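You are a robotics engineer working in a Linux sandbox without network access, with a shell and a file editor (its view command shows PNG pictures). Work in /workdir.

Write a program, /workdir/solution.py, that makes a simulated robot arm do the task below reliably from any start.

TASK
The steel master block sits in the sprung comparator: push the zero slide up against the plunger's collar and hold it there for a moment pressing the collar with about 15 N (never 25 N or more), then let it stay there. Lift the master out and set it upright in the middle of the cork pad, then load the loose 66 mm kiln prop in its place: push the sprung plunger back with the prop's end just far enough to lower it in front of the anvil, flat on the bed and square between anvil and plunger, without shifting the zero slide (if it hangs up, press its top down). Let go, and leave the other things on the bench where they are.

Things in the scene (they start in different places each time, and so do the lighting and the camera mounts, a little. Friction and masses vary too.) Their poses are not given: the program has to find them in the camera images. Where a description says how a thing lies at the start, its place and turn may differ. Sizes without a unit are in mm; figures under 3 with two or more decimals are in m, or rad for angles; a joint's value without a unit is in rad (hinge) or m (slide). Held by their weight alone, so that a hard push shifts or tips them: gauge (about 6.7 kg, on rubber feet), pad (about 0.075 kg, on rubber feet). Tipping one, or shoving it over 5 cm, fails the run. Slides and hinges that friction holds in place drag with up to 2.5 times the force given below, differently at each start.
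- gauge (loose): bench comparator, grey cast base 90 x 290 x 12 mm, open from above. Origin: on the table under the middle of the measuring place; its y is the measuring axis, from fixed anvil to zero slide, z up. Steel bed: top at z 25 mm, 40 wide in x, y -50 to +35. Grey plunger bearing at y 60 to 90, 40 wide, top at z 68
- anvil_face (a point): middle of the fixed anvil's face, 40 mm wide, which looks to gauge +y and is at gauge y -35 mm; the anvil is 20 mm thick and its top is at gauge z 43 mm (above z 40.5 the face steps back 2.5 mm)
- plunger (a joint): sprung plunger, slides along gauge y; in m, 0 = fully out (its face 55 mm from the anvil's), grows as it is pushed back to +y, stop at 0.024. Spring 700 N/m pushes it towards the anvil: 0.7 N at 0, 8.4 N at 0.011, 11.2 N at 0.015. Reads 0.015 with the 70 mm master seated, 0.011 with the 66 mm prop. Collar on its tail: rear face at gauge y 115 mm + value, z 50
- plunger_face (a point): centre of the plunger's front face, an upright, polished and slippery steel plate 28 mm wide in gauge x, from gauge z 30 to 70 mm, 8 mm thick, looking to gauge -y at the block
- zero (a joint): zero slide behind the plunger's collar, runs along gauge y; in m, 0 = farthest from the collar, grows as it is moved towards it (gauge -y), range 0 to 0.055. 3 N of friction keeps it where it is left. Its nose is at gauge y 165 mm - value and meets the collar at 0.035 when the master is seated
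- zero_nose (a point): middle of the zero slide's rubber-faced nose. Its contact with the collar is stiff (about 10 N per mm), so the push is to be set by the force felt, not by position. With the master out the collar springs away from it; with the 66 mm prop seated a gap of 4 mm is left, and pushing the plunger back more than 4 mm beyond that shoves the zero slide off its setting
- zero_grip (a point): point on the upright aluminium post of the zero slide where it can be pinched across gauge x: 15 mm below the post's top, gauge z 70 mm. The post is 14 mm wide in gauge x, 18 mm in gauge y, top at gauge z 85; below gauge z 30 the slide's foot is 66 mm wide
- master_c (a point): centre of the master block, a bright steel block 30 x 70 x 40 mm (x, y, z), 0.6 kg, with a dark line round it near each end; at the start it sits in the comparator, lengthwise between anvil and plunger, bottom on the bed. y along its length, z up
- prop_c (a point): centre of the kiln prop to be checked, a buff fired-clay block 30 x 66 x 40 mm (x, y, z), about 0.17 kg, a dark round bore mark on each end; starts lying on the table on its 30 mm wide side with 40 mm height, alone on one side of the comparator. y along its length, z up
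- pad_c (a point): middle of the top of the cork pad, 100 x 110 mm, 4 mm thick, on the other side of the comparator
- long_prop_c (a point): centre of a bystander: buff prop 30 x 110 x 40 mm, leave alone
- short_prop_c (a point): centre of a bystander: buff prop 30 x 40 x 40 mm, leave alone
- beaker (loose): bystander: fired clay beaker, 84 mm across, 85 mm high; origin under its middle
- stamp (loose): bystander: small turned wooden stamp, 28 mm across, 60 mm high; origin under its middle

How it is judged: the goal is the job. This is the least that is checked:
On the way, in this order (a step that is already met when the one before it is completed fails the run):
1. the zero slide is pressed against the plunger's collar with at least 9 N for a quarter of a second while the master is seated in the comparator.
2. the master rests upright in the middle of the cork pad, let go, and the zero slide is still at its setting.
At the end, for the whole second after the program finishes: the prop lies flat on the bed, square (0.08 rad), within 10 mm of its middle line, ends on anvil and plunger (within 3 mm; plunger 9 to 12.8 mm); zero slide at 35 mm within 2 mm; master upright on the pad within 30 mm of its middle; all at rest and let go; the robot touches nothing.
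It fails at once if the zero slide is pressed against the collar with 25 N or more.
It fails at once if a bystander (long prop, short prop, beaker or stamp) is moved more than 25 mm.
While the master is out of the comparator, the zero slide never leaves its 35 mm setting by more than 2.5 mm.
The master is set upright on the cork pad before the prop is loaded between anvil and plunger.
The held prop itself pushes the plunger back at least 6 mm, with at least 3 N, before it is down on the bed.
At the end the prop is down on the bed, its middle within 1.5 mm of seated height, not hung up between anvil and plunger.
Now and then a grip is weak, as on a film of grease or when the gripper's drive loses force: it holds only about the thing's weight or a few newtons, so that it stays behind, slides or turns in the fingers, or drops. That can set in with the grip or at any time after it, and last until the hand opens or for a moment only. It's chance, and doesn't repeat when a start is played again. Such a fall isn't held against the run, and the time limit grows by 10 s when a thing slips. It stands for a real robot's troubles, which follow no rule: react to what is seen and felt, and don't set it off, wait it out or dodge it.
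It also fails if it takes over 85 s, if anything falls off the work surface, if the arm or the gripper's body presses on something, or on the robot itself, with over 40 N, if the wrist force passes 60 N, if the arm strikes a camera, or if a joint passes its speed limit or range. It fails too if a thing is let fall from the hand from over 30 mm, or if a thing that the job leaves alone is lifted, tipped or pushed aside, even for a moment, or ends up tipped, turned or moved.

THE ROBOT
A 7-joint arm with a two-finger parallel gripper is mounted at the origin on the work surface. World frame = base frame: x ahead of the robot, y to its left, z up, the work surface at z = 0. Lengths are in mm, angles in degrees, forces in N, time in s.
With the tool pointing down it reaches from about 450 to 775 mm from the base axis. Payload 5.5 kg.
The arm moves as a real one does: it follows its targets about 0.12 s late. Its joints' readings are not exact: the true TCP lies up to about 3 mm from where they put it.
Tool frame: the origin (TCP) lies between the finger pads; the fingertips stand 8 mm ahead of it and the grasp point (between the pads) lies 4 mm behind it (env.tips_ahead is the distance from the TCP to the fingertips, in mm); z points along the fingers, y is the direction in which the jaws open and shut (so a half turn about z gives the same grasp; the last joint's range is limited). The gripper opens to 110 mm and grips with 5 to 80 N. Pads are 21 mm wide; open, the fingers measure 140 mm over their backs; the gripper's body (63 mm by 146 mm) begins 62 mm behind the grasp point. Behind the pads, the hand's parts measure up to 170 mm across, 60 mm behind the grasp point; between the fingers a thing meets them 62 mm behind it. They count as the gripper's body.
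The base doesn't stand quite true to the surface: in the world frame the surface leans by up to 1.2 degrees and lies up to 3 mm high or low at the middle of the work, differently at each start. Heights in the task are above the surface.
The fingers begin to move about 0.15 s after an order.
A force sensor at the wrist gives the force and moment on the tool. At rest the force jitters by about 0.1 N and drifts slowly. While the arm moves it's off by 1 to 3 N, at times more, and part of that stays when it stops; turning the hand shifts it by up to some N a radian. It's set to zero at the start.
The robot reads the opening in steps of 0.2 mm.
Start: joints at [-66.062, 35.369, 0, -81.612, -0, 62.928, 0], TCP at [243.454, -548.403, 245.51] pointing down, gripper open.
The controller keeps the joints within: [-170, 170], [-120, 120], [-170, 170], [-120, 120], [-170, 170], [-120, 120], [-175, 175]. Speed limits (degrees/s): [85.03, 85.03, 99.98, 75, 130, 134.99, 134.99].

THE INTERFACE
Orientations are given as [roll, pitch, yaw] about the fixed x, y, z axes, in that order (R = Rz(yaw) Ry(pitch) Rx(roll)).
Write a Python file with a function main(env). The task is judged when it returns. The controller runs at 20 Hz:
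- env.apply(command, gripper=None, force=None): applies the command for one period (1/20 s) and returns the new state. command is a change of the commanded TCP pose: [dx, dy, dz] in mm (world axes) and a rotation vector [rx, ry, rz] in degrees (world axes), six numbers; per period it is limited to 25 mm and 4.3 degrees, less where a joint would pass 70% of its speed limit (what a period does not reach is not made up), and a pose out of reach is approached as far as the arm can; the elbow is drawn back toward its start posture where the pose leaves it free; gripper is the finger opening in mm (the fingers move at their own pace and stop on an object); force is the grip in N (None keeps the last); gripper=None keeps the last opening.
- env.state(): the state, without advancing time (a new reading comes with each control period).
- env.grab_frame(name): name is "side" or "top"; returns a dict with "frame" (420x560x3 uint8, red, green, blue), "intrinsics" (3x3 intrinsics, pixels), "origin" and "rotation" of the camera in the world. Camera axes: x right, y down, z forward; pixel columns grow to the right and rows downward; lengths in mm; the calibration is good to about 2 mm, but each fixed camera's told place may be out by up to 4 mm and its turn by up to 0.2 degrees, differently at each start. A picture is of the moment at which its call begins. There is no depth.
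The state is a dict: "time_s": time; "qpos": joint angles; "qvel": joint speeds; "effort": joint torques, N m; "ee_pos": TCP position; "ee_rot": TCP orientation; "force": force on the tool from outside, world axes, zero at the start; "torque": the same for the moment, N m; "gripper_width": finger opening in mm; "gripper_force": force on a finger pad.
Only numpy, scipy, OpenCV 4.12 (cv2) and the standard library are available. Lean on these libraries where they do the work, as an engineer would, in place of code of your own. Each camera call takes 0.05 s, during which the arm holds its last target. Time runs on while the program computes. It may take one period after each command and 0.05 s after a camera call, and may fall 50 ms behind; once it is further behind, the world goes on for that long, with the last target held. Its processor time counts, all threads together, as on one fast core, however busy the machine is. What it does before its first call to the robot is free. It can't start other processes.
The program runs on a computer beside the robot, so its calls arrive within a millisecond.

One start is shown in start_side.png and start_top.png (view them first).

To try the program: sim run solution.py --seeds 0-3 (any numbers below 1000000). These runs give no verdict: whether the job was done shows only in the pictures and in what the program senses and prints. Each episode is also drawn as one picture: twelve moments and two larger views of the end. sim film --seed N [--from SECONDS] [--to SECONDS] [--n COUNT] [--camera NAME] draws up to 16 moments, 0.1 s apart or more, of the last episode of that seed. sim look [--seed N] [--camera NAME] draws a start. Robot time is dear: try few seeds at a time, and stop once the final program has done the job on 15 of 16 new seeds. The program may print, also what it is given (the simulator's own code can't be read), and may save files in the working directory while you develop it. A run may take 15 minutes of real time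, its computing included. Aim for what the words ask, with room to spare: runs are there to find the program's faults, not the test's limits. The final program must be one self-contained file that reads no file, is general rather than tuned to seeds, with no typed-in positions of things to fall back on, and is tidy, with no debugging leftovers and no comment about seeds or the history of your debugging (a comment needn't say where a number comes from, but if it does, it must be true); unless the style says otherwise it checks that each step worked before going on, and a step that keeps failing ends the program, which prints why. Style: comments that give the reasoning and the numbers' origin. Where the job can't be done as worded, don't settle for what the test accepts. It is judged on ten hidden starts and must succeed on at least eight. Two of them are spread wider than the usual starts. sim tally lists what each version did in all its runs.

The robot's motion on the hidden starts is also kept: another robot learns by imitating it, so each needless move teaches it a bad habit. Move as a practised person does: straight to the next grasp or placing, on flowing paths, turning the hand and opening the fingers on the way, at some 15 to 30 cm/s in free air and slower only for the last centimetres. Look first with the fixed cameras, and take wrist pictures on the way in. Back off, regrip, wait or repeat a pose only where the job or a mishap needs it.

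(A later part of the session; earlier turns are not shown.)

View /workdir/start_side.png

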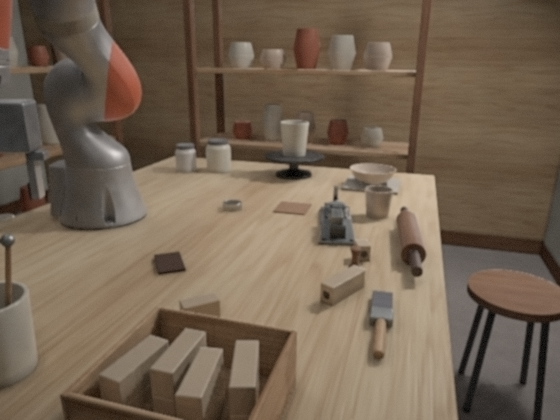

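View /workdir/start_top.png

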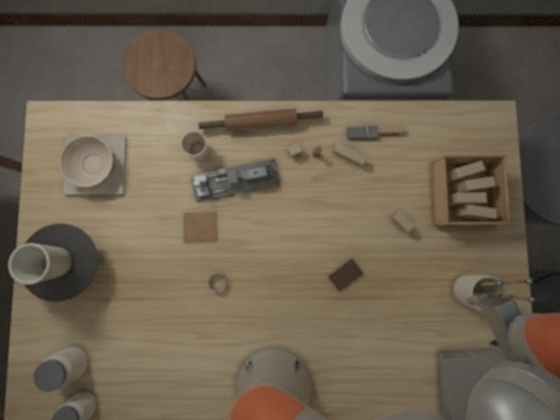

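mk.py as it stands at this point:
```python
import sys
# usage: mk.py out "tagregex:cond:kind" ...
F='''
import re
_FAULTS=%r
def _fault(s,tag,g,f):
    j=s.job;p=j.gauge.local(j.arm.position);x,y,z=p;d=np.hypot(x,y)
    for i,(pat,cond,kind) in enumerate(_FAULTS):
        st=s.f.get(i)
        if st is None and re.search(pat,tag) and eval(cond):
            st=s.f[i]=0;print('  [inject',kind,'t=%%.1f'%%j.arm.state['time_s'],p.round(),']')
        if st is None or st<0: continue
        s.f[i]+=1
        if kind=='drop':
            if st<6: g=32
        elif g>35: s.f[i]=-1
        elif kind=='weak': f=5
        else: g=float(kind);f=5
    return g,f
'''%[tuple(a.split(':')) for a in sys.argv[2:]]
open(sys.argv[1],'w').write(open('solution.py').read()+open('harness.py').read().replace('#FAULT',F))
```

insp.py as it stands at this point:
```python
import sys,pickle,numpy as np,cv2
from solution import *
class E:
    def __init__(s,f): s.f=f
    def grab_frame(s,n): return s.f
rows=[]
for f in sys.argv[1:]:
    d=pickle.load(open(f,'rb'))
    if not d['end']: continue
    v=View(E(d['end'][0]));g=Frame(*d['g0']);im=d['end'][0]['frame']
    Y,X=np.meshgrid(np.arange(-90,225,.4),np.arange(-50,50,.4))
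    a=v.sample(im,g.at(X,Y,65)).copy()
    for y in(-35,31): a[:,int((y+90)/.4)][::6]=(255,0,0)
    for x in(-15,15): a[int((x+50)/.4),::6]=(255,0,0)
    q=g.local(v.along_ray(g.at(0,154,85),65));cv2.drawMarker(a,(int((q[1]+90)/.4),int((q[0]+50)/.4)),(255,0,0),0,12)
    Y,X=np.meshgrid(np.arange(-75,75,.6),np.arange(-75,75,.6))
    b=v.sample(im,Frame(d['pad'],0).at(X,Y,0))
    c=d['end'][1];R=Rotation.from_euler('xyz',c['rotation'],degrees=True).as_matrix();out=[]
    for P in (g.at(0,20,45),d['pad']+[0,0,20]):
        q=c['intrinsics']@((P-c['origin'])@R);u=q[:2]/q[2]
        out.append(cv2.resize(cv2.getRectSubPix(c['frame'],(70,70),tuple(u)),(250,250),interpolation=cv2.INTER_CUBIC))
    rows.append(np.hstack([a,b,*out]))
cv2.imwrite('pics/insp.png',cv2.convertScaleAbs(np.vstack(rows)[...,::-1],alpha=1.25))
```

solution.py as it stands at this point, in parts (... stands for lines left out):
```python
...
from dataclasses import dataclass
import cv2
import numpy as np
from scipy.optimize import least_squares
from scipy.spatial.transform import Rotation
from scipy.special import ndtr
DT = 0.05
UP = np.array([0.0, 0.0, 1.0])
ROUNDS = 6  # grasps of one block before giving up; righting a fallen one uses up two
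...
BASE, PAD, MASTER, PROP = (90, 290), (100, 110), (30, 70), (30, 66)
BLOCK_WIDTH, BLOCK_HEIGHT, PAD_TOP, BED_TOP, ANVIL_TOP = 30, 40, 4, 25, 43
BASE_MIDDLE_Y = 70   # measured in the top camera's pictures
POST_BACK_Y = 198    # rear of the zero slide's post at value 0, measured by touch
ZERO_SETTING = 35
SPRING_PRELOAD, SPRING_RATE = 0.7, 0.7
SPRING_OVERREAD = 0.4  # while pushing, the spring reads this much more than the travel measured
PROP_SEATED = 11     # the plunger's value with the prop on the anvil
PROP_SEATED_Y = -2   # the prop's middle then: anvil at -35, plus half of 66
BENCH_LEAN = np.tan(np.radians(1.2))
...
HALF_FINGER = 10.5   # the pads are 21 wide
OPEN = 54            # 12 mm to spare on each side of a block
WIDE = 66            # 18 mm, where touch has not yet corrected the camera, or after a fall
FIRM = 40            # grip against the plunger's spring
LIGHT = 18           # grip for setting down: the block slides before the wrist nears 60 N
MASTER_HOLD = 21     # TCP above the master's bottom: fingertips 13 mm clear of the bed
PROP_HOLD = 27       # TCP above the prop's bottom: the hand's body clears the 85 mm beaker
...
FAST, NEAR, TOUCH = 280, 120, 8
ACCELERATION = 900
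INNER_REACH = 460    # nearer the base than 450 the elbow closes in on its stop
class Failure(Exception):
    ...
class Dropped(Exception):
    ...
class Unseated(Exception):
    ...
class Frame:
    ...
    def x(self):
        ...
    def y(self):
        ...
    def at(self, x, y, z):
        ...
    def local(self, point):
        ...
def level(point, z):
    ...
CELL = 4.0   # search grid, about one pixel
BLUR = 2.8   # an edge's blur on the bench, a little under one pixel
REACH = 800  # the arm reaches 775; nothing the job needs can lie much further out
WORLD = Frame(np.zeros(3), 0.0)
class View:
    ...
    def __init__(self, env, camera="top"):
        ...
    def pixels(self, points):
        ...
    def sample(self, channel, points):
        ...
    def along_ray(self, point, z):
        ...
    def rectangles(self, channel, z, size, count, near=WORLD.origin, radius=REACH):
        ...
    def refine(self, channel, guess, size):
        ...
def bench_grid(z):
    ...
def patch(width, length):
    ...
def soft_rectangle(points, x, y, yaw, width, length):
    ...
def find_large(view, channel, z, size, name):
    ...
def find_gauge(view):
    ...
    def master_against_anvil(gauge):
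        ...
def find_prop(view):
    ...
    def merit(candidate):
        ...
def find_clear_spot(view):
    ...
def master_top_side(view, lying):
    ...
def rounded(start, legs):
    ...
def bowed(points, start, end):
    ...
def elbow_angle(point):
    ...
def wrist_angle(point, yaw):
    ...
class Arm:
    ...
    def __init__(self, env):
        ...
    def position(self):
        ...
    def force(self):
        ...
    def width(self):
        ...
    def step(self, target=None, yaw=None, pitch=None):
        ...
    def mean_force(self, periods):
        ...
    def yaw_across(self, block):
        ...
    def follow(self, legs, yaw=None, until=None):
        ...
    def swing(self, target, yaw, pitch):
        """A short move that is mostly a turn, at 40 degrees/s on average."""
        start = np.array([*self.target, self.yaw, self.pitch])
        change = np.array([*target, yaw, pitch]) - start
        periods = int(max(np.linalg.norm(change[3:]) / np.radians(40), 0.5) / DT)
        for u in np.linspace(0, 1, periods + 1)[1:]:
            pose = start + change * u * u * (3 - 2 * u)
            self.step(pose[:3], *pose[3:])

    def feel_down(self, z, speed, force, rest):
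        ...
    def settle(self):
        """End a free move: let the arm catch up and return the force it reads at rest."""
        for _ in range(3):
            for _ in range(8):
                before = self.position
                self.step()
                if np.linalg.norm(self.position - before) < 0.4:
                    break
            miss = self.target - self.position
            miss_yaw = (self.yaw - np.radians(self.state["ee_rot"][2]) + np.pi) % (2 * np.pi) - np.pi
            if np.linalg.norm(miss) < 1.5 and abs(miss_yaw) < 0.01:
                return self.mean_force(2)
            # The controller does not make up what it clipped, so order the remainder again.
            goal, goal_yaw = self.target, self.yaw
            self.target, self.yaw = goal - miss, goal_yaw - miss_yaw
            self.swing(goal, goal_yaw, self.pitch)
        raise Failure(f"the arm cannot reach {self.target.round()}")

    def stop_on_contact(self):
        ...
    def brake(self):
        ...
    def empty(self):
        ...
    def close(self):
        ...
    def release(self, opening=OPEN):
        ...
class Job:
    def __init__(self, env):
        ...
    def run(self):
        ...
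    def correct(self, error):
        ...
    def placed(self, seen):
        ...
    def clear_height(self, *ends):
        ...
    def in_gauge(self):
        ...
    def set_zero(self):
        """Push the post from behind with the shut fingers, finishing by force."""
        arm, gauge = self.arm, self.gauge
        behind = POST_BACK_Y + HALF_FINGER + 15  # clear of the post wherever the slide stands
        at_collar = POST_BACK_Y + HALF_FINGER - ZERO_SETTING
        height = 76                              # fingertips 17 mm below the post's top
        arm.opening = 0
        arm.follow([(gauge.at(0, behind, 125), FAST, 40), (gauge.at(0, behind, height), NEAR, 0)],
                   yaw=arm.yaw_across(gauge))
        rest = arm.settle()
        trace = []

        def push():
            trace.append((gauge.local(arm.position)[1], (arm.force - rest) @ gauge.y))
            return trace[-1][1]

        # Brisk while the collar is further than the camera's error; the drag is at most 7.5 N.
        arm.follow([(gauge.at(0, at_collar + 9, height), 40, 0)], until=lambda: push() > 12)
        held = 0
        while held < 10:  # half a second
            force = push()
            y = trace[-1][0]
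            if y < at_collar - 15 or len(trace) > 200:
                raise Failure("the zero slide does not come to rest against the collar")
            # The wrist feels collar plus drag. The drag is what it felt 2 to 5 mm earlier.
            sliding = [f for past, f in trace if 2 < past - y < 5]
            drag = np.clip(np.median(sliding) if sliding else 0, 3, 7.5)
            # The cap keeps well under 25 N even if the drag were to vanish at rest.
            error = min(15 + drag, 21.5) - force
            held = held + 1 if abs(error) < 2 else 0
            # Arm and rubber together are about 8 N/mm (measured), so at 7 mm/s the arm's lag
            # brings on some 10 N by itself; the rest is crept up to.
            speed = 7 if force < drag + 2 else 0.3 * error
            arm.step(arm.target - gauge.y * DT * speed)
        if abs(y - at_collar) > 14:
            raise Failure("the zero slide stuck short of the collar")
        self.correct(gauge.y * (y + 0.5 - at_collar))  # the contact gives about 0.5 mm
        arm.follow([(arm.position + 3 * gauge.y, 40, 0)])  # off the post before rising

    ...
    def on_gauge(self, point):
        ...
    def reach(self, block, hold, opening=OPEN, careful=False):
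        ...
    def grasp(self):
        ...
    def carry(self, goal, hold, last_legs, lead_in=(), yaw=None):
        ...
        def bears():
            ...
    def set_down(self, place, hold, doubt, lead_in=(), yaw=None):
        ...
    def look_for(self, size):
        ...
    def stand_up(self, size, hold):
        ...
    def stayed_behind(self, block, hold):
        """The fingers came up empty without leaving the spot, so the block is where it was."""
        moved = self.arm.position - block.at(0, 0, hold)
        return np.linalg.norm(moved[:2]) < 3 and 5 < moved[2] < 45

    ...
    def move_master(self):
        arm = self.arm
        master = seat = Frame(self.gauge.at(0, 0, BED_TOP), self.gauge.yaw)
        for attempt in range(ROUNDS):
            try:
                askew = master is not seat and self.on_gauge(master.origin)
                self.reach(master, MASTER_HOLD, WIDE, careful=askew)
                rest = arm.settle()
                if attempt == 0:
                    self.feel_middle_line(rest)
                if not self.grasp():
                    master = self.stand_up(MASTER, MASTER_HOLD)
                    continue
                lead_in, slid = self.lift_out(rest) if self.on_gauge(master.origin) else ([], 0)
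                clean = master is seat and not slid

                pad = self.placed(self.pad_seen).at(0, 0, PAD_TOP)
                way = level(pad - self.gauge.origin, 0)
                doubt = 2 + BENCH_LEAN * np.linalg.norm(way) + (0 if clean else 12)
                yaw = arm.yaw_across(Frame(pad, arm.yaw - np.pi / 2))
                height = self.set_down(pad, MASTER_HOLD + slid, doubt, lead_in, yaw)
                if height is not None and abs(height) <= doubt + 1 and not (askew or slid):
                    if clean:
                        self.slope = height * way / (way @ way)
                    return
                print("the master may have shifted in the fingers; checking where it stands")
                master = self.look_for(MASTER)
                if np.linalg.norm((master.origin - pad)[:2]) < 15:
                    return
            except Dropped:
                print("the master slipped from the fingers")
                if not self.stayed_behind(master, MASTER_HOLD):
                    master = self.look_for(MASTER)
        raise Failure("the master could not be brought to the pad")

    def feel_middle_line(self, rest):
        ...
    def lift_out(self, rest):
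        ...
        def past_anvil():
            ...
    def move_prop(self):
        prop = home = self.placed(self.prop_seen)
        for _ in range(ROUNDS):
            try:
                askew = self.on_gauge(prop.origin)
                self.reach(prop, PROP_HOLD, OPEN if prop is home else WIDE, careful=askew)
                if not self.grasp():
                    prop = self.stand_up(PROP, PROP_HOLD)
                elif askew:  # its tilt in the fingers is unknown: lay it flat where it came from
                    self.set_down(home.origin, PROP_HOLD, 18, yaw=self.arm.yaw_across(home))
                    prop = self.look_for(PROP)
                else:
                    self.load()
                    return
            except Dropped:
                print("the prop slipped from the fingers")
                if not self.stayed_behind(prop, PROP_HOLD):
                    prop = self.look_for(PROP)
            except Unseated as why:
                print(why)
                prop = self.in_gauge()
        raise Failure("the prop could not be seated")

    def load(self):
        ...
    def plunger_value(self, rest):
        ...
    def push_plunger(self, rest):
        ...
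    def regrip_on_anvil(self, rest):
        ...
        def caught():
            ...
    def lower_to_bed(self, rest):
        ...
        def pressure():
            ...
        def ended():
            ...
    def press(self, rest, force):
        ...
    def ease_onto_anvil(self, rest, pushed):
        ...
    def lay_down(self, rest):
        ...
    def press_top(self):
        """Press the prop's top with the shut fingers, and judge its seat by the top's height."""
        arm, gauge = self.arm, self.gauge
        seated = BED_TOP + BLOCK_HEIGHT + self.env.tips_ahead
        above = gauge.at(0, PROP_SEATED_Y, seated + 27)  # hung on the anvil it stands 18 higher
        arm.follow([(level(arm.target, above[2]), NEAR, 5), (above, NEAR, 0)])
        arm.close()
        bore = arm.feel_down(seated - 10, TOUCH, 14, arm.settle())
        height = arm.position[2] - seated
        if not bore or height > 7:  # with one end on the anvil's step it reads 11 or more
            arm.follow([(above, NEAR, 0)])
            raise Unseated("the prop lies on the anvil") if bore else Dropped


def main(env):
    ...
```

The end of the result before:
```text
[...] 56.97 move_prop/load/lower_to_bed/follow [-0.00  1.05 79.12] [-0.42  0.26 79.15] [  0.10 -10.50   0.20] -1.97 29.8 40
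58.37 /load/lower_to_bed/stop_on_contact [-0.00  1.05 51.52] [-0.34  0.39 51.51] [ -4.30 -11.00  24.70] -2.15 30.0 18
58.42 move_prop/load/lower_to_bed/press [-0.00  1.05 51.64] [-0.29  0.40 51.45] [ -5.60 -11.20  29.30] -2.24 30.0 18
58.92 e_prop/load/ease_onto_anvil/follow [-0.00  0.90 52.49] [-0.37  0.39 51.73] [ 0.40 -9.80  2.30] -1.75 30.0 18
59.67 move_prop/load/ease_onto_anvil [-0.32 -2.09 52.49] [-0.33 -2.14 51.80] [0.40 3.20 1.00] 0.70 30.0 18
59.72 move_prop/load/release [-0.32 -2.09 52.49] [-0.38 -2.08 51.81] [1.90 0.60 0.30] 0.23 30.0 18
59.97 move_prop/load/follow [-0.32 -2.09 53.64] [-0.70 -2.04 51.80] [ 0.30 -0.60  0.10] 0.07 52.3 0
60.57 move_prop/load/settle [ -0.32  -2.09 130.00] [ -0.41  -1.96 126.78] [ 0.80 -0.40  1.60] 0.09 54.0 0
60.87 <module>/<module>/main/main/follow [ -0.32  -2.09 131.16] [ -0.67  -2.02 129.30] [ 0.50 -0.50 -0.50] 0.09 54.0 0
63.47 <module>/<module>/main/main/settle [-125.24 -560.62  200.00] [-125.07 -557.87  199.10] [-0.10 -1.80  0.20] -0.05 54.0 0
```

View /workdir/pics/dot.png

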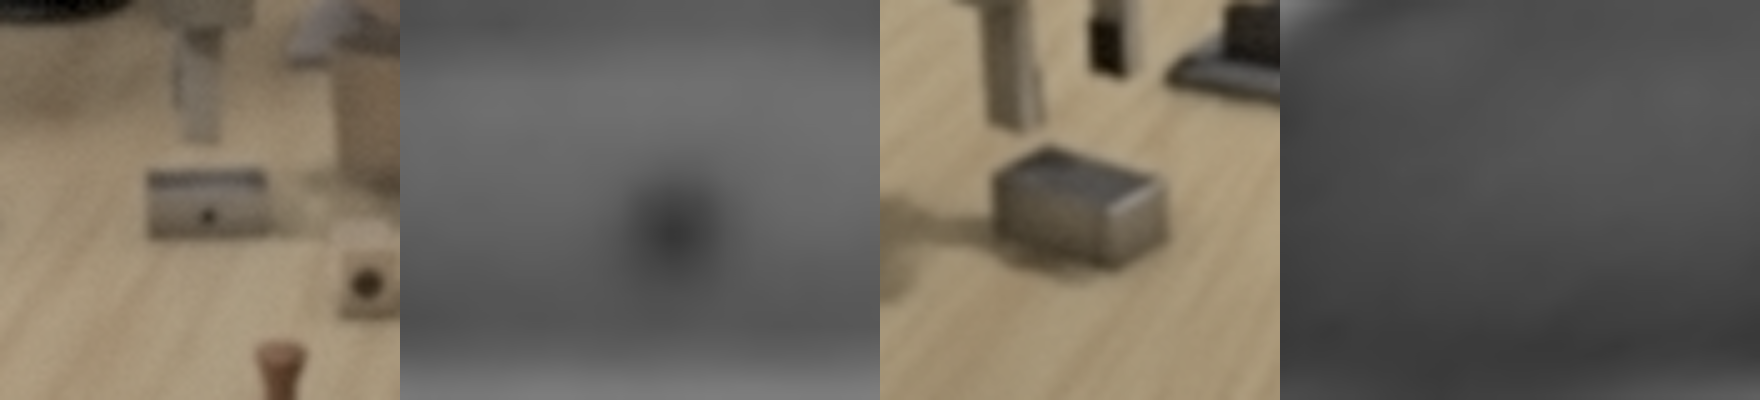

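```bash
cd /workdir; python3 - <<'E'
s=open('solution.py').read()
def rep(a,b,n=1):
    global s
    assert s.count(a)==n,(a,s.count(a))
    s=s.replace(a,b)
rep('"""A short move that is mostly a turn, at 40 degrees/s on average."""','"""A short move that is mostly a turn; slow, as leaning the hand swings the whole arm."""')
rep('''        periods = int(max(np.linalg.norm(change[3:]) / np.radians(40), 0.5) / DT)
''','''        seconds = max(abs(change[3]) / np.radians(45), abs(change[4]) / np.radians(28), 0.5)
        periods = int(seconds / DT)
''')
rep('''            miss = self.target - self.position
            miss_yaw = (self.yaw - np.radians(self.state["ee_rot"][2]) + np.pi) % (2 * np.pi) - np.pi
            if np.linalg.norm(miss) < 1.5 and abs(miss_yaw) < 0.01:
                return self.mean_force(2)
''','''            rest = self.mean_force(2)
            miss = self.target - self.position
            miss_yaw = np.angle(np.exp(1j * (self.yaw - np.radians(self.state["ee_rot"][2]))))
            if np.linalg.norm(miss) < 1.5 and abs(miss[2]) < 0.5 and abs(miss_yaw) < 0.01:
                return rest
''')
rep('''        arm.follow([(gauge.at(0, behind, 125), FAST, 40), (gauge.at(0, behind, height), NEAR, 0)],
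                   yaw=arm.yaw_across(gauge))''','''        start = Frame(gauge.at(0, behind, height), gauge.yaw)
        arm.follow([(level(start.origin, 125), FAST, 40), (start.origin, NEAR, 0)],
                   yaw=arm.yaw_across(start))''')
rep("5 < moved[2] < 45","5 < moved[2] < 55")
rep('''        for _ in range(ROUNDS):
            try:
                askew = self.on_gauge(prop.origin)
                self.reach(prop, PROP_HOLD, OPEN if prop is home else WIDE, careful=askew)''','''        for attempt in range(ROUNDS):
            try:
                askew = self.on_gauge(prop.origin)
                self.reach(prop, PROP_HOLD, WIDE if attempt else OPEN, careful=askew)''')
rep('''                clean = master is seat and not slid
''','''                shifted = askew or slid > 0 or (master is seat and not lead_in)
                clean = master is seat and not shifted
''')
rep("and not (askew or slid):","and not shifted:")
rep('''                        self.slope = height * way / (way @ way)
''','''                        lean = np.clip(height / np.linalg.norm(way), -BENCH_LEAN, BENCH_LEAN)
                        self.slope = lean * way / np.linalg.norm(way)
''')
rep('''            raise Unseated("the prop lies on the anvil") if bore else Dropped
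''','''            if not bore:
                raise Dropped
            raise Unseated("the prop lies on the anvil")
''')
open('solution.py','w').write(s)
E
sed -n '1,75p;395,800p' solution.py
```

```bash
cd /workdir; python3 mk.py f1.py 'move_prop/load/carry:1:drop' 'lower_to_bed:z<76:weak'
python3 mk.py f2.py 'move_master/set_down:d>60 and y>0:drop' 
python3 mk.py f3.py 'move_master/set_down:d>200 and z<60:drop' 'move_prop/load/carry:d<110:drop' 
(sim run f1.py --seeds 25; sim run f2.py --seeds 23; sim run f3.py --seeds 26-27) | grep -v  -e printed -e '^. run' | tee out.txt; python3 insp.py $(grep -o '/workdir/data/r_[0-9]*.pkl' out.txt)
```

View /workdir/pics/insp.png

```text
"""Zero a bench comparator on its master block, then exchange the master for a kiln prop.

The top camera (about 3.4 mm a pixel) finds the comparator, the pad and the prop. Camera,
arm and bench together can be out by several mm, so every contact of the job also serves as a
measurement: the zero slide fixes the comparator's y, the pinch on the master its x, the
touch on the pad the bench's lean, and the plunger's spring tells how far it is pushed back.

Units are mm, N, s and rad. Sizes are those of the task unless a comment says otherwise.
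"""
from dataclasses import dataclass

import cv2
import numpy as np
from scipy.optimize import least_squares
from scipy.spatial.transform import Rotation
from scipy.special import ndtr

DT = 0.05
UP = np.array([0.0, 0.0, 1.0])
ROUNDS = 6  # grasps of one block before giving up; righting a fallen one uses up two

# Things: (width, length) seen from above, and heights in the comparator's frame.
BASE, PAD, MASTER, PROP = (90, 290), (100, 110), (30, 70), (30, 66)
BLOCK_WIDTH, BLOCK_HEIGHT, PAD_TOP, BED_TOP, ANVIL_TOP = 30, 40, 4, 25, 43
BASE_MIDDLE_Y = 70   # measured in the top camera's pictures
POST_BACK_Y = 198    # rear of the zero slide's post at value 0, measured by touch
ZERO_SETTING = 35
SPRING_PRELOAD, SPRING_RATE = 0.7, 0.7
SPRING_OVERREAD = 0.4  # while pushing, the spring reads this much more than the travel measured
PROP_SEATED = 11     # the plunger's value with the prop on the anvil
PROP_SEATED_Y = -2   # the prop's middle then: anvil at -35, plus half of 66
BENCH_LEAN = np.tan(np.radians(1.2))

# Hand.
HALF_FINGER = 10.5   # the pads are 21 wide
OPEN = 54            # 12 mm to spare on each side of a block
WIDE = 66            # 18 mm, where touch has not yet corrected the camera, or after a fall
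FIRM = 40            # grip against the plunger's spring
LIGHT = 18           # grip for setting down: the block slides before the wrist nears 60 N
MASTER_HOLD = 21     # TCP above the master's bottom: fingertips 13 mm clear of the bed
PROP_HOLD = 27       # TCP above the prop's bottom: the hand's body clears the 85 mm beaker

# Speeds. The arm is stiff in z (about 50 N/mm measured) and 0.12 s late, hence TOUCH.
FAST, NEAR, TOUCH = 280, 120, 8
ACCELERATION = 900
INNER_REACH = 460    # nearer the base than 450 the elbow closes in on its stop


class Failure(Exception):
    """The job cannot go on."""


class Dropped(Exception):
    """The block is no longer between the fingers."""


class Unseated(Exception):
    """The prop has been left in the measuring place, but not seated."""


@dataclass
class Frame:
    """A place and a turn about z. For a block, origin is the middle of its bottom."""
    origin: np.ndarray
    yaw: float

    @property
    def x(self):
        return np.array([np.cos(self.yaw), np.sin(self.yaw), 0.0])

    @property
    def y(self):
        return np.array([-np.sin(self.yaw), np.cos(self.yaw), 0.0])

    def at(self, x, y, z):
        """Go down to z at most, and stop on meeting `force`. True if it was met."""
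        met = self.follow([(level(self.target, z), speed, 0)],
                          until=lambda: (self.force - rest)[2] > force)
        self.stop_on_contact()
        return met

    def settle(self):
        """End a free move: let the arm catch up and return the force it reads at rest."""
        for _ in range(3):
            for _ in range(8):
                before = self.position
                self.step()
                if np.linalg.norm(self.position - before) < 0.4:
                    break
            rest = self.mean_force(2)
            miss = self.target - self.position
            miss_yaw = np.angle(np.exp(1j * (self.yaw - np.radians(self.state["ee_rot"][2]))))
            if np.linalg.norm(miss) < 1.5 and abs(miss[2]) < 0.5 and abs(miss_yaw) < 0.01:
                return rest
            # The controller does not make up what it clipped, so order the remainder again.
            goal, goal_yaw = self.target, self.yaw
            self.target, self.yaw = goal - miss, goal_yaw - miss_yaw
            self.swing(goal, goal_yaw, self.pitch)
        raise Failure(f"the arm cannot reach {self.target.round()}")

    def stop_on_contact(self):
        """Take back the lead that the target has over the arm, before it turns into force."""
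        self.step(level(self.target, self.position[2] - 0.15))
        self.velocity = np.zeros(3)

    def brake(self):
        while np.linalg.norm(self.velocity) > 20:
            self.step(self.target + 0.6 * DT * self.velocity)

    def empty(self):
        """With the fingers ordered shut: they have passed the blocks' smallest size."""
        return self.width < BLOCK_WIDTH - 5

    def close(self):
        """Shut the fingers until they stand still, on a block or on each other."""
        self.opening, self.grip = 0, FIRM
        for period in range(20):
            before = self.width
            self.step()
            if period >= 3 and abs(self.width - before) < 0.5:  # they start 0.15 s late
                return

    def release(self, opening=OPEN):
        self.opening = opening
        for _ in range(20):
            self.step()
            if self.width > opening - 10:
                return
        raise Failure("the fingers do not open")


# ---------------------------------------------------------------------------- the job

class Job:
    def __init__(self, env):
        self.env = env
        self.view = View(env)
        self.gauge = find_gauge(self.view)
        self.pad_seen = find_large(self.view, self.view.red, PAD_TOP, PAD, "cork pad")
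        self.prop_seen = find_prop(self.view)
        self.arm = Arm(env)
        self.shift = np.zeros(3)  # from where the camera sees things to where the arm feels them
        self.slope = np.zeros(3)  # the bench's rise per mm, once it has been felt

    def run(self):
        self.set_zero()
        self.move_master()
        self.move_prop()

    # -- geometry

    def correct(self, error):
        self.gauge.origin = self.gauge.origin + error
        self.shift = self.shift + error

    def placed(self, seen):
        """The arm's frame for the underside of something on the bench, from its seen top."""
        bench = (seen.origin - self.gauge.origin) @ self.slope
        top = self.view.along_ray(seen.origin, seen.origin[2] + bench)
        return Frame(level(top + self.shift, bench), seen.yaw)

    def clear_height(self, *ends):
        """Height at which fingertips or a block's bottom can travel between these places.

        Beyond the plunger stand the post and the beaker (85); on the anvil's side nothing
        near the way is higher than the stamp (60). Both get over 15 mm for the heights' errors.
        """
        return 102 if any(self.gauge.local(end)[1] > 10 for end in ends) else 77

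    def in_gauge(self):
        """A block lying askew in the measuring place, one end on the anvil's top."""
        return Frame(self.gauge.at(0, -20, BED_TOP + 4), self.gauge.yaw)

    # -- zeroing

    def set_zero(self):
        """Push the post from behind with the shut fingers, finishing by force."""
        arm, gauge = self.arm, self.gauge
        behind = POST_BACK_Y + HALF_FINGER + 15  # clear of the post wherever the slide stands
        at_collar = POST_BACK_Y + HALF_FINGER - ZERO_SETTING
        height = 76                              # fingertips 17 mm below the post's top
        arm.opening = 0
        start = Frame(gauge.at(0, behind, height), gauge.yaw)
        arm.follow([(level(start.origin, 125), FAST, 40), (start.origin, NEAR, 0)],
                   yaw=arm.yaw_across(start))
        rest = arm.settle()
        trace = []

        def push():
            trace.append((gauge.local(arm.position)[1], (arm.force - rest) @ gauge.y))
            return trace[-1][1]

        # Brisk while the collar is further than the camera's error; the drag is at most 7.5 N.
        arm.follow([(gauge.at(0, at_collar + 9, height), 40, 0)], until=lambda: push() > 12)
        held = 0
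        while held < 10:  # half a second
            force = push()
            y = trace[-1][0]
            if y < at_collar - 15 or len(trace) > 200:
                raise Failure("the zero slide does not come to rest against the collar")
            # The wrist feels collar plus drag. The drag is what it felt 2 to 5 mm earlier.
            sliding = [f for past, f in trace if 2 < past - y < 5]
            drag = np.clip(np.median(sliding) if sliding else 0, 3, 7.5)
            # The cap keeps well under 25 N even if the drag were to vanish at rest.
            error = min(15 + drag, 21.5) - force
            held = held + 1 if abs(error) < 2 else 0
            # Arm and rubber together are about 8 N/mm (measured), so at 7 mm/s the arm's lag
            # brings on some 10 N by itself; the rest is crept up to.
            speed = 7 if force < drag + 2 else 0.3 * error
            arm.step(arm.target - gauge.y * DT * speed)
        if abs(y - at_collar) > 14:
            raise Failure("the zero slide stuck short of the collar")
        self.correct(gauge.y * (y + 0.5 - at_collar))  # the contact gives about 0.5 mm
        arm.follow([(arm.position + 3 * gauge.y, 40, 0)])  # off the post before rising

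    # -- handling blocks

    def on_gauge(self, point):
        x, y, _ = self.gauge.local(point)
        return abs(x) < BASE[0] / 2 and abs(y - BASE_MIDDLE_Y) < BASE[1] / 2

    def reach(self, block, hold, opening=OPEN, careful=False):
        """Bring the open fingers down round a block. Careful: feel for what may be in the way."""
        arm = self.arm
        grasp = block.at(0, 0, hold)
        yaw = arm.yaw_across(block)
        arm.opening = opening
        if np.linalg.norm((grasp - arm.target)[:2]) > 15:
            z = max(self.clear_height(arm.target, grasp) + self.env.tips_ahead, grasp[2] + 64)
            over = [(level(arm.target, max(z, arm.target[2])), FAST, 25), (level(grasp, z), FAST, 30)]
        else:  # already above it: the fingers must be open before they come down
            arm.release(opening)
            if abs(yaw - arm.yaw) > 0.01:
                arm.swing(arm.target, yaw, 0)
            over = [(level(grasp, max(arm.target[2], grasp[2])), NEAR, 0)]
        if careful:
            arm.follow([*over, (level(grasp, min(grasp[2] + 40, over[-1][0][2])), NEAR, 0)], yaw=yaw)
            if arm.feel_down(grasp[2], 1.5 * TOUCH, 4, arm.settle()):
                arm.step(arm.target + 2 * UP)
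        else:
            arm.follow([*over, (grasp, NEAR, 0)], yaw=yaw)

    def grasp(self):
        """Close on a block. True if it stands upright, False if it lies on its side."""
        self.arm.close()
        if min(abs(self.arm.width - size) for size in (BLOCK_WIDTH, BLOCK_HEIGHT)) > 4:
            self.arm.release(WIDE)
            raise Dropped
        return self.arm.width < BLOCK_WIDTH + 5

    def carry(self, goal, hold, last_legs, lead_in=(), yaw=None):
        """Take the block up, over to `goal` and down along `last_legs`. True if it bore."""
        arm = self.arm
        start = lead_in[-1][0] if lead_in else arm.target
        z = max(self.clear_height(arm.target, goal) + hold, start[2], last_legs[0][0][2] + 5)
        hanging = []

        def bears():
            if arm.empty():
                raise Dropped
            away = np.linalg.norm((arm.position - goal)[:2])
            if away < 80:
                arm.grip = LIGHT
            if away > 5 or len(hanging) < 3:
                hanging.append(arm.force[2])
            return arm.force[2] - np.median(hanging[-15:]) > 5 and away < 5  # 3 N is sensor error

        radius = min(45, z - goal[2] - 5)
        bore = arm.follow([*lead_in, (level(start, z), FAST, 25), (level(goal, z), FAST, radius),
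                           *last_legs], yaw=yaw, until=bears)
        if bore:
            arm.stop_on_contact()
        return bore

    def set_down(self, place, hold, doubt, lead_in=(), yaw=None):
        """Lower the block onto a place whose height is known within `doubt`, and let go.

        Returns how far above the expected height it bore, or None if nothing firm was felt.
        """
        goal = place + hold * UP
        legs = [(goal + (doubt + 20) * UP, FAST, 0), (goal + doubt * UP, 70, 0),
                (goal - min(doubt + 2, hold - 10) * UP, TOUCH, 0)]  # fingertips stay off it
        bore = self.carry(goal, hold, legs, lead_in, yaw)
        height = self.arm.position[2] - goal[2]
        self.arm.release()
        return height if bore else None

    def look_for(self, size):
        """Swing the arm out of the camera's way and find the block that has left the hand."""
        arm, first = self.arm, self.view
        lost_at = arm.position
        arm.brake()
        bearing = np.arctan2(lost_at[1], lost_at[0])
        bearing -= np.copysign(np.radians(45), bearing)  # towards the middle of the bench
        lookout = np.array([520 * np.cos(bearing), 520 * np.sin(bearing), 150])
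        arm.opening = OPEN
        arm.follow([(level(arm.target, 150), NEAR, 25), (lookout, FAST, 0)],
                   yaw=np.pi + bearing - np.clip(wrist_angle(lookout, arm.yaw), -2.6, 2.6))
        arm.settle()
        now = View(self.env)

        # Against the first picture, with the prop painted out, all that has not moved cancels.
        # A prop is bluer than the wood, but less blue than the comparator.
        wood = np.median(first.sample(first.blue, self.prop_seen.at(*patch(150, 150), 0)))
        background = first.blue.copy()
        if size == PROP:
            outline = first.pixels(self.prop_seen.at([-28, 28, 28, -28], [-46, -46, 46, 46], 0))
            cv2.fillConvexPoly(background, outline.round().astype(np.int32), float(wood))
        change = now.blue - background
        change[background > wood + 0.2] *= -1
        least_contrast = 0.04 if size == PROP else 0.1
        for match, top, seen_size, contrast in now.rectangles(
                change, BLOCK_HEIGHT, size, 3, near=lost_at, radius=170):
            is_master = size == PROP and np.linalg.norm((top.origin - self.pad_seen.origin)[:2]) < 40
            if (match < 0.55 or contrast < least_contrast or is_master
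                    or np.abs(seen_size - size).max() > 20):
                continue
            if not self.on_gauge(top.origin):
                return self.placed(top)
            z = self.in_gauge().origin[2]
            return Frame(level(now.along_ray(top.origin, z + BLOCK_HEIGHT) + self.shift, z), top.yaw)
        if self.on_gauge(lost_at):  # steel on the grey comparator does not show
            return self.in_gauge()
        raise Failure("a block fell from the hand and is not to be seen")

    def stand_up(self, size, hold):
        """Right the block that is held lying on its side, and return where it then stands.

        It is laid on clear wood, gripped by its ends with the hand leaning 38 degrees, and put
        down leaning 38 the other way. It is past its balance at 53 and drops the last 14 itself.
        """
        arm = self.arm
        print("the block has fallen over; standing it up")
        spot = self.placed(find_clear_spot(self.view))
        height = self.set_down(spot.origin, hold, 18, yaw=arm.yaw_across(spot))
        spot.origin[2] += np.clip(height or 0, -8, 8)
        arm.follow([(spot.at(0, 0, 75), NEAR, 0)])
        arm.settle()
        top = master_top_side(View(self.env, "side"), spot) if size == MASTER else spot.x

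        yaw = arm.yaw_across(Frame(spot.origin, spot.yaw + np.pi / 2))
        lean = np.radians(38) * np.sign(top @ Frame(spot.origin, yaw).x)
        opening = size[1] + 36
        arm.opening = opening
        arm.swing(spot.at(0, 0, 55), yaw, lean)
        arm.follow([(spot.at(0, 0, 27), 70, 0)])
        if arm.feel_down(spot.origin[2] + 20, TOUCH, 4, arm.settle()):
            arm.step(arm.target + 2 * UP)
        arm.close()
        arm.follow([(spot.at(0, 0, 42), 70, 0)])  # its corners swing 28 mm from the grip
        arm.swing(arm.target, yaw, -lean)
        arm.grip = LIGHT
        arm.feel_down(spot.origin[2] + 18, TOUCH, 4, arm.settle())
        arm.release(opening)
        arm.swing(spot.at(0, 0, 90), yaw, 0)
        return spot

    def stayed_behind(self, block, hold):
        """The fingers came up empty without leaving the spot, so the block is where it was."""
        moved = self.arm.position - block.at(0, 0, hold)
        return np.linalg.norm(moved[:2]) < 3 and 5 < moved[2] < 55

    # -- the master

    def move_master(self):
        arm = self.arm
        master = seat = Frame(self.gauge.at(0, 0, BED_TOP), self.gauge.yaw)
        for attempt in range(ROUNDS):
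            try:
                askew = master is not seat and self.on_gauge(master.origin)
                self.reach(master, MASTER_HOLD, WIDE, careful=askew)
                rest = arm.settle()
                if attempt == 0:
                    self.feel_middle_line(rest)
                if not self.grasp():
                    master = self.stand_up(MASTER, MASTER_HOLD)
                    continue
                lead_in, slid = self.lift_out(rest) if self.on_gauge(master.origin) else ([], 0)
                shifted = askew or slid > 0 or (master is seat and not lead_in)
                clean = master is seat and not shifted

                pad = self.placed(self.pad_seen).at(0, 0, PAD_TOP)
                way = level(pad - self.gauge.origin, 0)
                doubt = 2 + BENCH_LEAN * np.linalg.norm(way) + (0 if clean else 12)
                yaw = arm.yaw_across(Frame(pad, arm.yaw - np.pi / 2))
                height = self.set_down(pad, MASTER_HOLD + slid, doubt, lead_in, yaw)
                if height is not None and abs(height) <= doubt + 1 and not shifted:
                    if clean:
                        lean = np.clip(height / np.linalg.norm(way), -BENCH_LEAN, BENCH_LEAN)
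                        self.slope = lean * way / np.linalg.norm(way)
                    return
                print("the master may have shifted in the fingers; checking where it stands")
                master = self.look_for(MASTER)
                if np.linalg.norm((master.origin - pad)[:2]) < 15:
                    return
            except Dropped:
                print("the master slipped from the fingers")
                if not self.stayed_behind(master, MASTER_HOLD):
                    master = self.look_for(MASTER)
        raise Failure("the master could not be brought to the pad")

    def feel_middle_line(self, rest):
        """Close gently: the opening at the first finger's touch gives the master's side offset."""
        arm = self.arm
        stride = 3  # of the opening per period
        for _ in range(30):
            arm.opening -= stride
            arm.step()
            side = (arm.force - rest) @ self.gauge.x
            if abs(side) > 1.5:
                # The finger is pushed outwards, so the force points to the side the master is on.
                offset = (arm.width + stride / 2 - BLOCK_WIDTH) / 2
                self.correct(np.sign(side) * offset * self.gauge.x)
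                return
            if arm.width < BLOCK_WIDTH + 0.5:
                return

    def lift_out(self, rest):
        """Raise the master past the anvil. Returns the legs that then ease the plunger out,
        and how far the master has slid down in the fingers."""
        arm, gauge = self.arm, self.gauge
        start = arm.position

        def past_anvil():
            if arm.empty():
                raise Dropped
            return (arm.force - rest) @ gauge.y < -6  # the spring's 11 N come onto the hand

        if not arm.follow([(arm.target + 50 * UP, 70, 0)], until=past_anvil):
            return [], 0  # it lay loose, not clamped
        late = arm.position[2] - start[2] - (ANVIL_TOP - BED_TOP)  # readings are 3.5 mm apart
        return [(arm.target - 17 * gauge.y + 18 * UP, 90, 8)], late - 2 if late > 5 else 0

    # -- the prop

    def move_prop(self):
        prop = home = self.placed(self.prop_seen)
        for attempt in range(ROUNDS):
            try:
                askew = self.on_gauge(prop.origin)
                self.reach(prop, PROP_HOLD, WIDE if attempt else OPEN, careful=askew)
                if not self.grasp():
                    prop = self.stand_up(PROP, PROP_HOLD)
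                elif askew:  # its tilt in the fingers is unknown: lay it flat where it came from
                    self.set_down(home.origin, PROP_HOLD, 18, yaw=self.arm.yaw_across(home))
                    prop = self.look_for(PROP)
                else:
                    self.load()
                    return
            except Dropped:
                print("the prop slipped from the fingers")
                if not self.stayed_behind(prop, PROP_HOLD):
                    prop = self.look_for(PROP)
            except Unseated as why:
                print(why)
                prop = self.in_gauge()
        raise Failure("the prop could not be seated")

    def load(self):
        arm, gauge = self.arm, self.gauge
        # The prop's end 11 mm short of the plunger; its bottom 10 mm above the anvil's top,
        # which leaves 17 mm of its end on the plunger's face.
        ready = gauge.at(0, -24, 53 + PROP_HOLD)
        if self.carry(ready, PROP_HOLD, [(ready, 70, 0)], yaw=arm.yaw_across(gauge)):
            arm.follow([(arm.target + 7 * UP, 40, 0)])  # it hangs low and met the anvil
        arm.grip = FIRM
        for _ in range(3):
            rest = arm.settle()
            pushed = self.push_plunger(rest)
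            if pushed is not None:
                break
            print("the prop slid in the fingers while pushing the plunger")
            self.regrip_on_anvil(rest)
            arm.follow([(level(arm.target, ready[2]), NEAR, 5), (ready, NEAR, 0)])
        else:
            raise Failure("the prop keeps sliding in the fingers")
        if self.lower_to_bed(rest) and self.ease_onto_anvil(rest, pushed):
            arm.release()
        else:
            print("the prop did not seat cleanly; pressing its top down")
            self.lay_down(rest)
```

```text
seed 25: ran (61.15 s, 0.25 s of it while the program computed)
  peaks (forces smoothed over 0.04 s; joint_speed as a share of its limit): {'wrist_N': 27.01, 'joint_speed': 0.4}
      [inject drop t=16.6 [-116.  388.   24.] ]
    the prop slipped from the fingers
      [inject weak t=27.1 [ 0.  1. 76.] ]
    the prop did not seat cleanly; pressing its top down
    the prop lies on the anvil
    DONE
    /workdir/data/r_650710887.pkl gauge [502. -25.   0.] 357 shift [1.6 5.  0. ] slope [-0.15 -0.52  0.  ]
    zero: drag 4.3 max 19.6 | pad [-115.8  388.5   17.2] | pushed [ 0.  1. 80.] | anvil [ 0.  -1.3 49.6]
    dips [(16.8, 'prop/load/carry/follow', 0), (22.7, 'prop/load/carry/follow', 35), (22.8, 'prop/load/carry/follow', 32), (27.1, 'ad/lower_to_bed/follow', 5)] q7 0 115 resync 0
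seed 25 drawn, picture: /workdir/pics/film_46_25.png
seed 23: ran (62.43 s, 0.13 s of it while the program computed)
  peaks (forces smoothed over 0.04 s; joint_speed as a share of its limit): {'wrist_N': 23.16, 'joint_speed': 0.52}
      [inject drop t=11.4 [-41.  46. 123.] ]
    the master slipped from the fingers
    the block has fallen over; standing it up
    DONE
    /workdir/data/r_688778473.pkl gauge [564.  50.   0.] 350 shift [1.6 5.4 0. ] slope [0. 0. 0.]
    zero: drag 6.9 max 21.6 | pad [-195.8  291.2   23.8] | pushed [-0.1  1.6 79.9] | anvil [ 0.1 -1.2 47.7]
    dips [(11.6, '/set_down/carry/follow', 0)] q7 -82 132 resync 0
seed 23 drawn, picture: /workdir/pics/film_47_23.png
seed 26: ran (61.72 s, 0.27 s of it while the program computed)
  peaks (forces smoothed over 0.04 s; joint_speed as a share of its limit): {'wrist_N': 19.27, 'joint_speed': 0.56}
      [inject drop t=13.2 [-34. 514.  56.] ]
    the master may have shifted in the fingers; checking where it stands
      [inject drop t=21.0 [ -26. -102.  104.] ]
    the prop slipped from the fingers
    the block has fallen over; standing it up
    DONE
    /workdir/data/r_727395858.pkl gauge [ 618. -126.    0.] 5 shift [10.6  2.2  0. ] slope [0. 0. 0.]
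    zero: drag 3.9 max 19.1 | pad [-104.1  327.    26.2] | pushed [-0.2 -3.1 80. ] | anvil [ 0.  -5.3 53.3]
    dips [(13.4, '/set_down/carry/follow', 0), (21.2, 'prop/load/carry/follow', 0)] q7 -105 126 resync 0
seed 27: ran (51.91 s, 0.16 s of it while the program computed)
  peaks (forces smoothed over 0.04 s; joint_speed as a share of its limit): {'wrist_N': 30.8, 'joint_speed': 0.59}
      [inject drop t=13.2 [-248.  202.   57.] ]
      [inject drop t=19.0 [ -21. -101.  104.] ]
    the prop did not seat cleanly; pressing its top down
    the prop lies on the anvil
    DONE
    /workdir/data/r_183071949.pkl gauge [653.  37.   0.] 355 shift [1.6 3.3 0. ] slope [-0.86  0.83  0.  ]
    zero: drag 4.9 max 20.0 | pad [ -79.2 -318.3   25.4] | pushed [-0.  -3.8 80. ] | anvil [ 0.1 -5.5 54.6]
    dips [(12.0, '/set_down/carry/follow', 36), (13.4, '/set_down/carry/follow', 0), (19.2, 'prop/load/carry/follow', 0)] q7 0 127 resync 0
seed 26 drawn, picture: /workdir/pics/film_49_26.png
seed 27 drawn, picture: /workdir/pics/film_49_27.png
```

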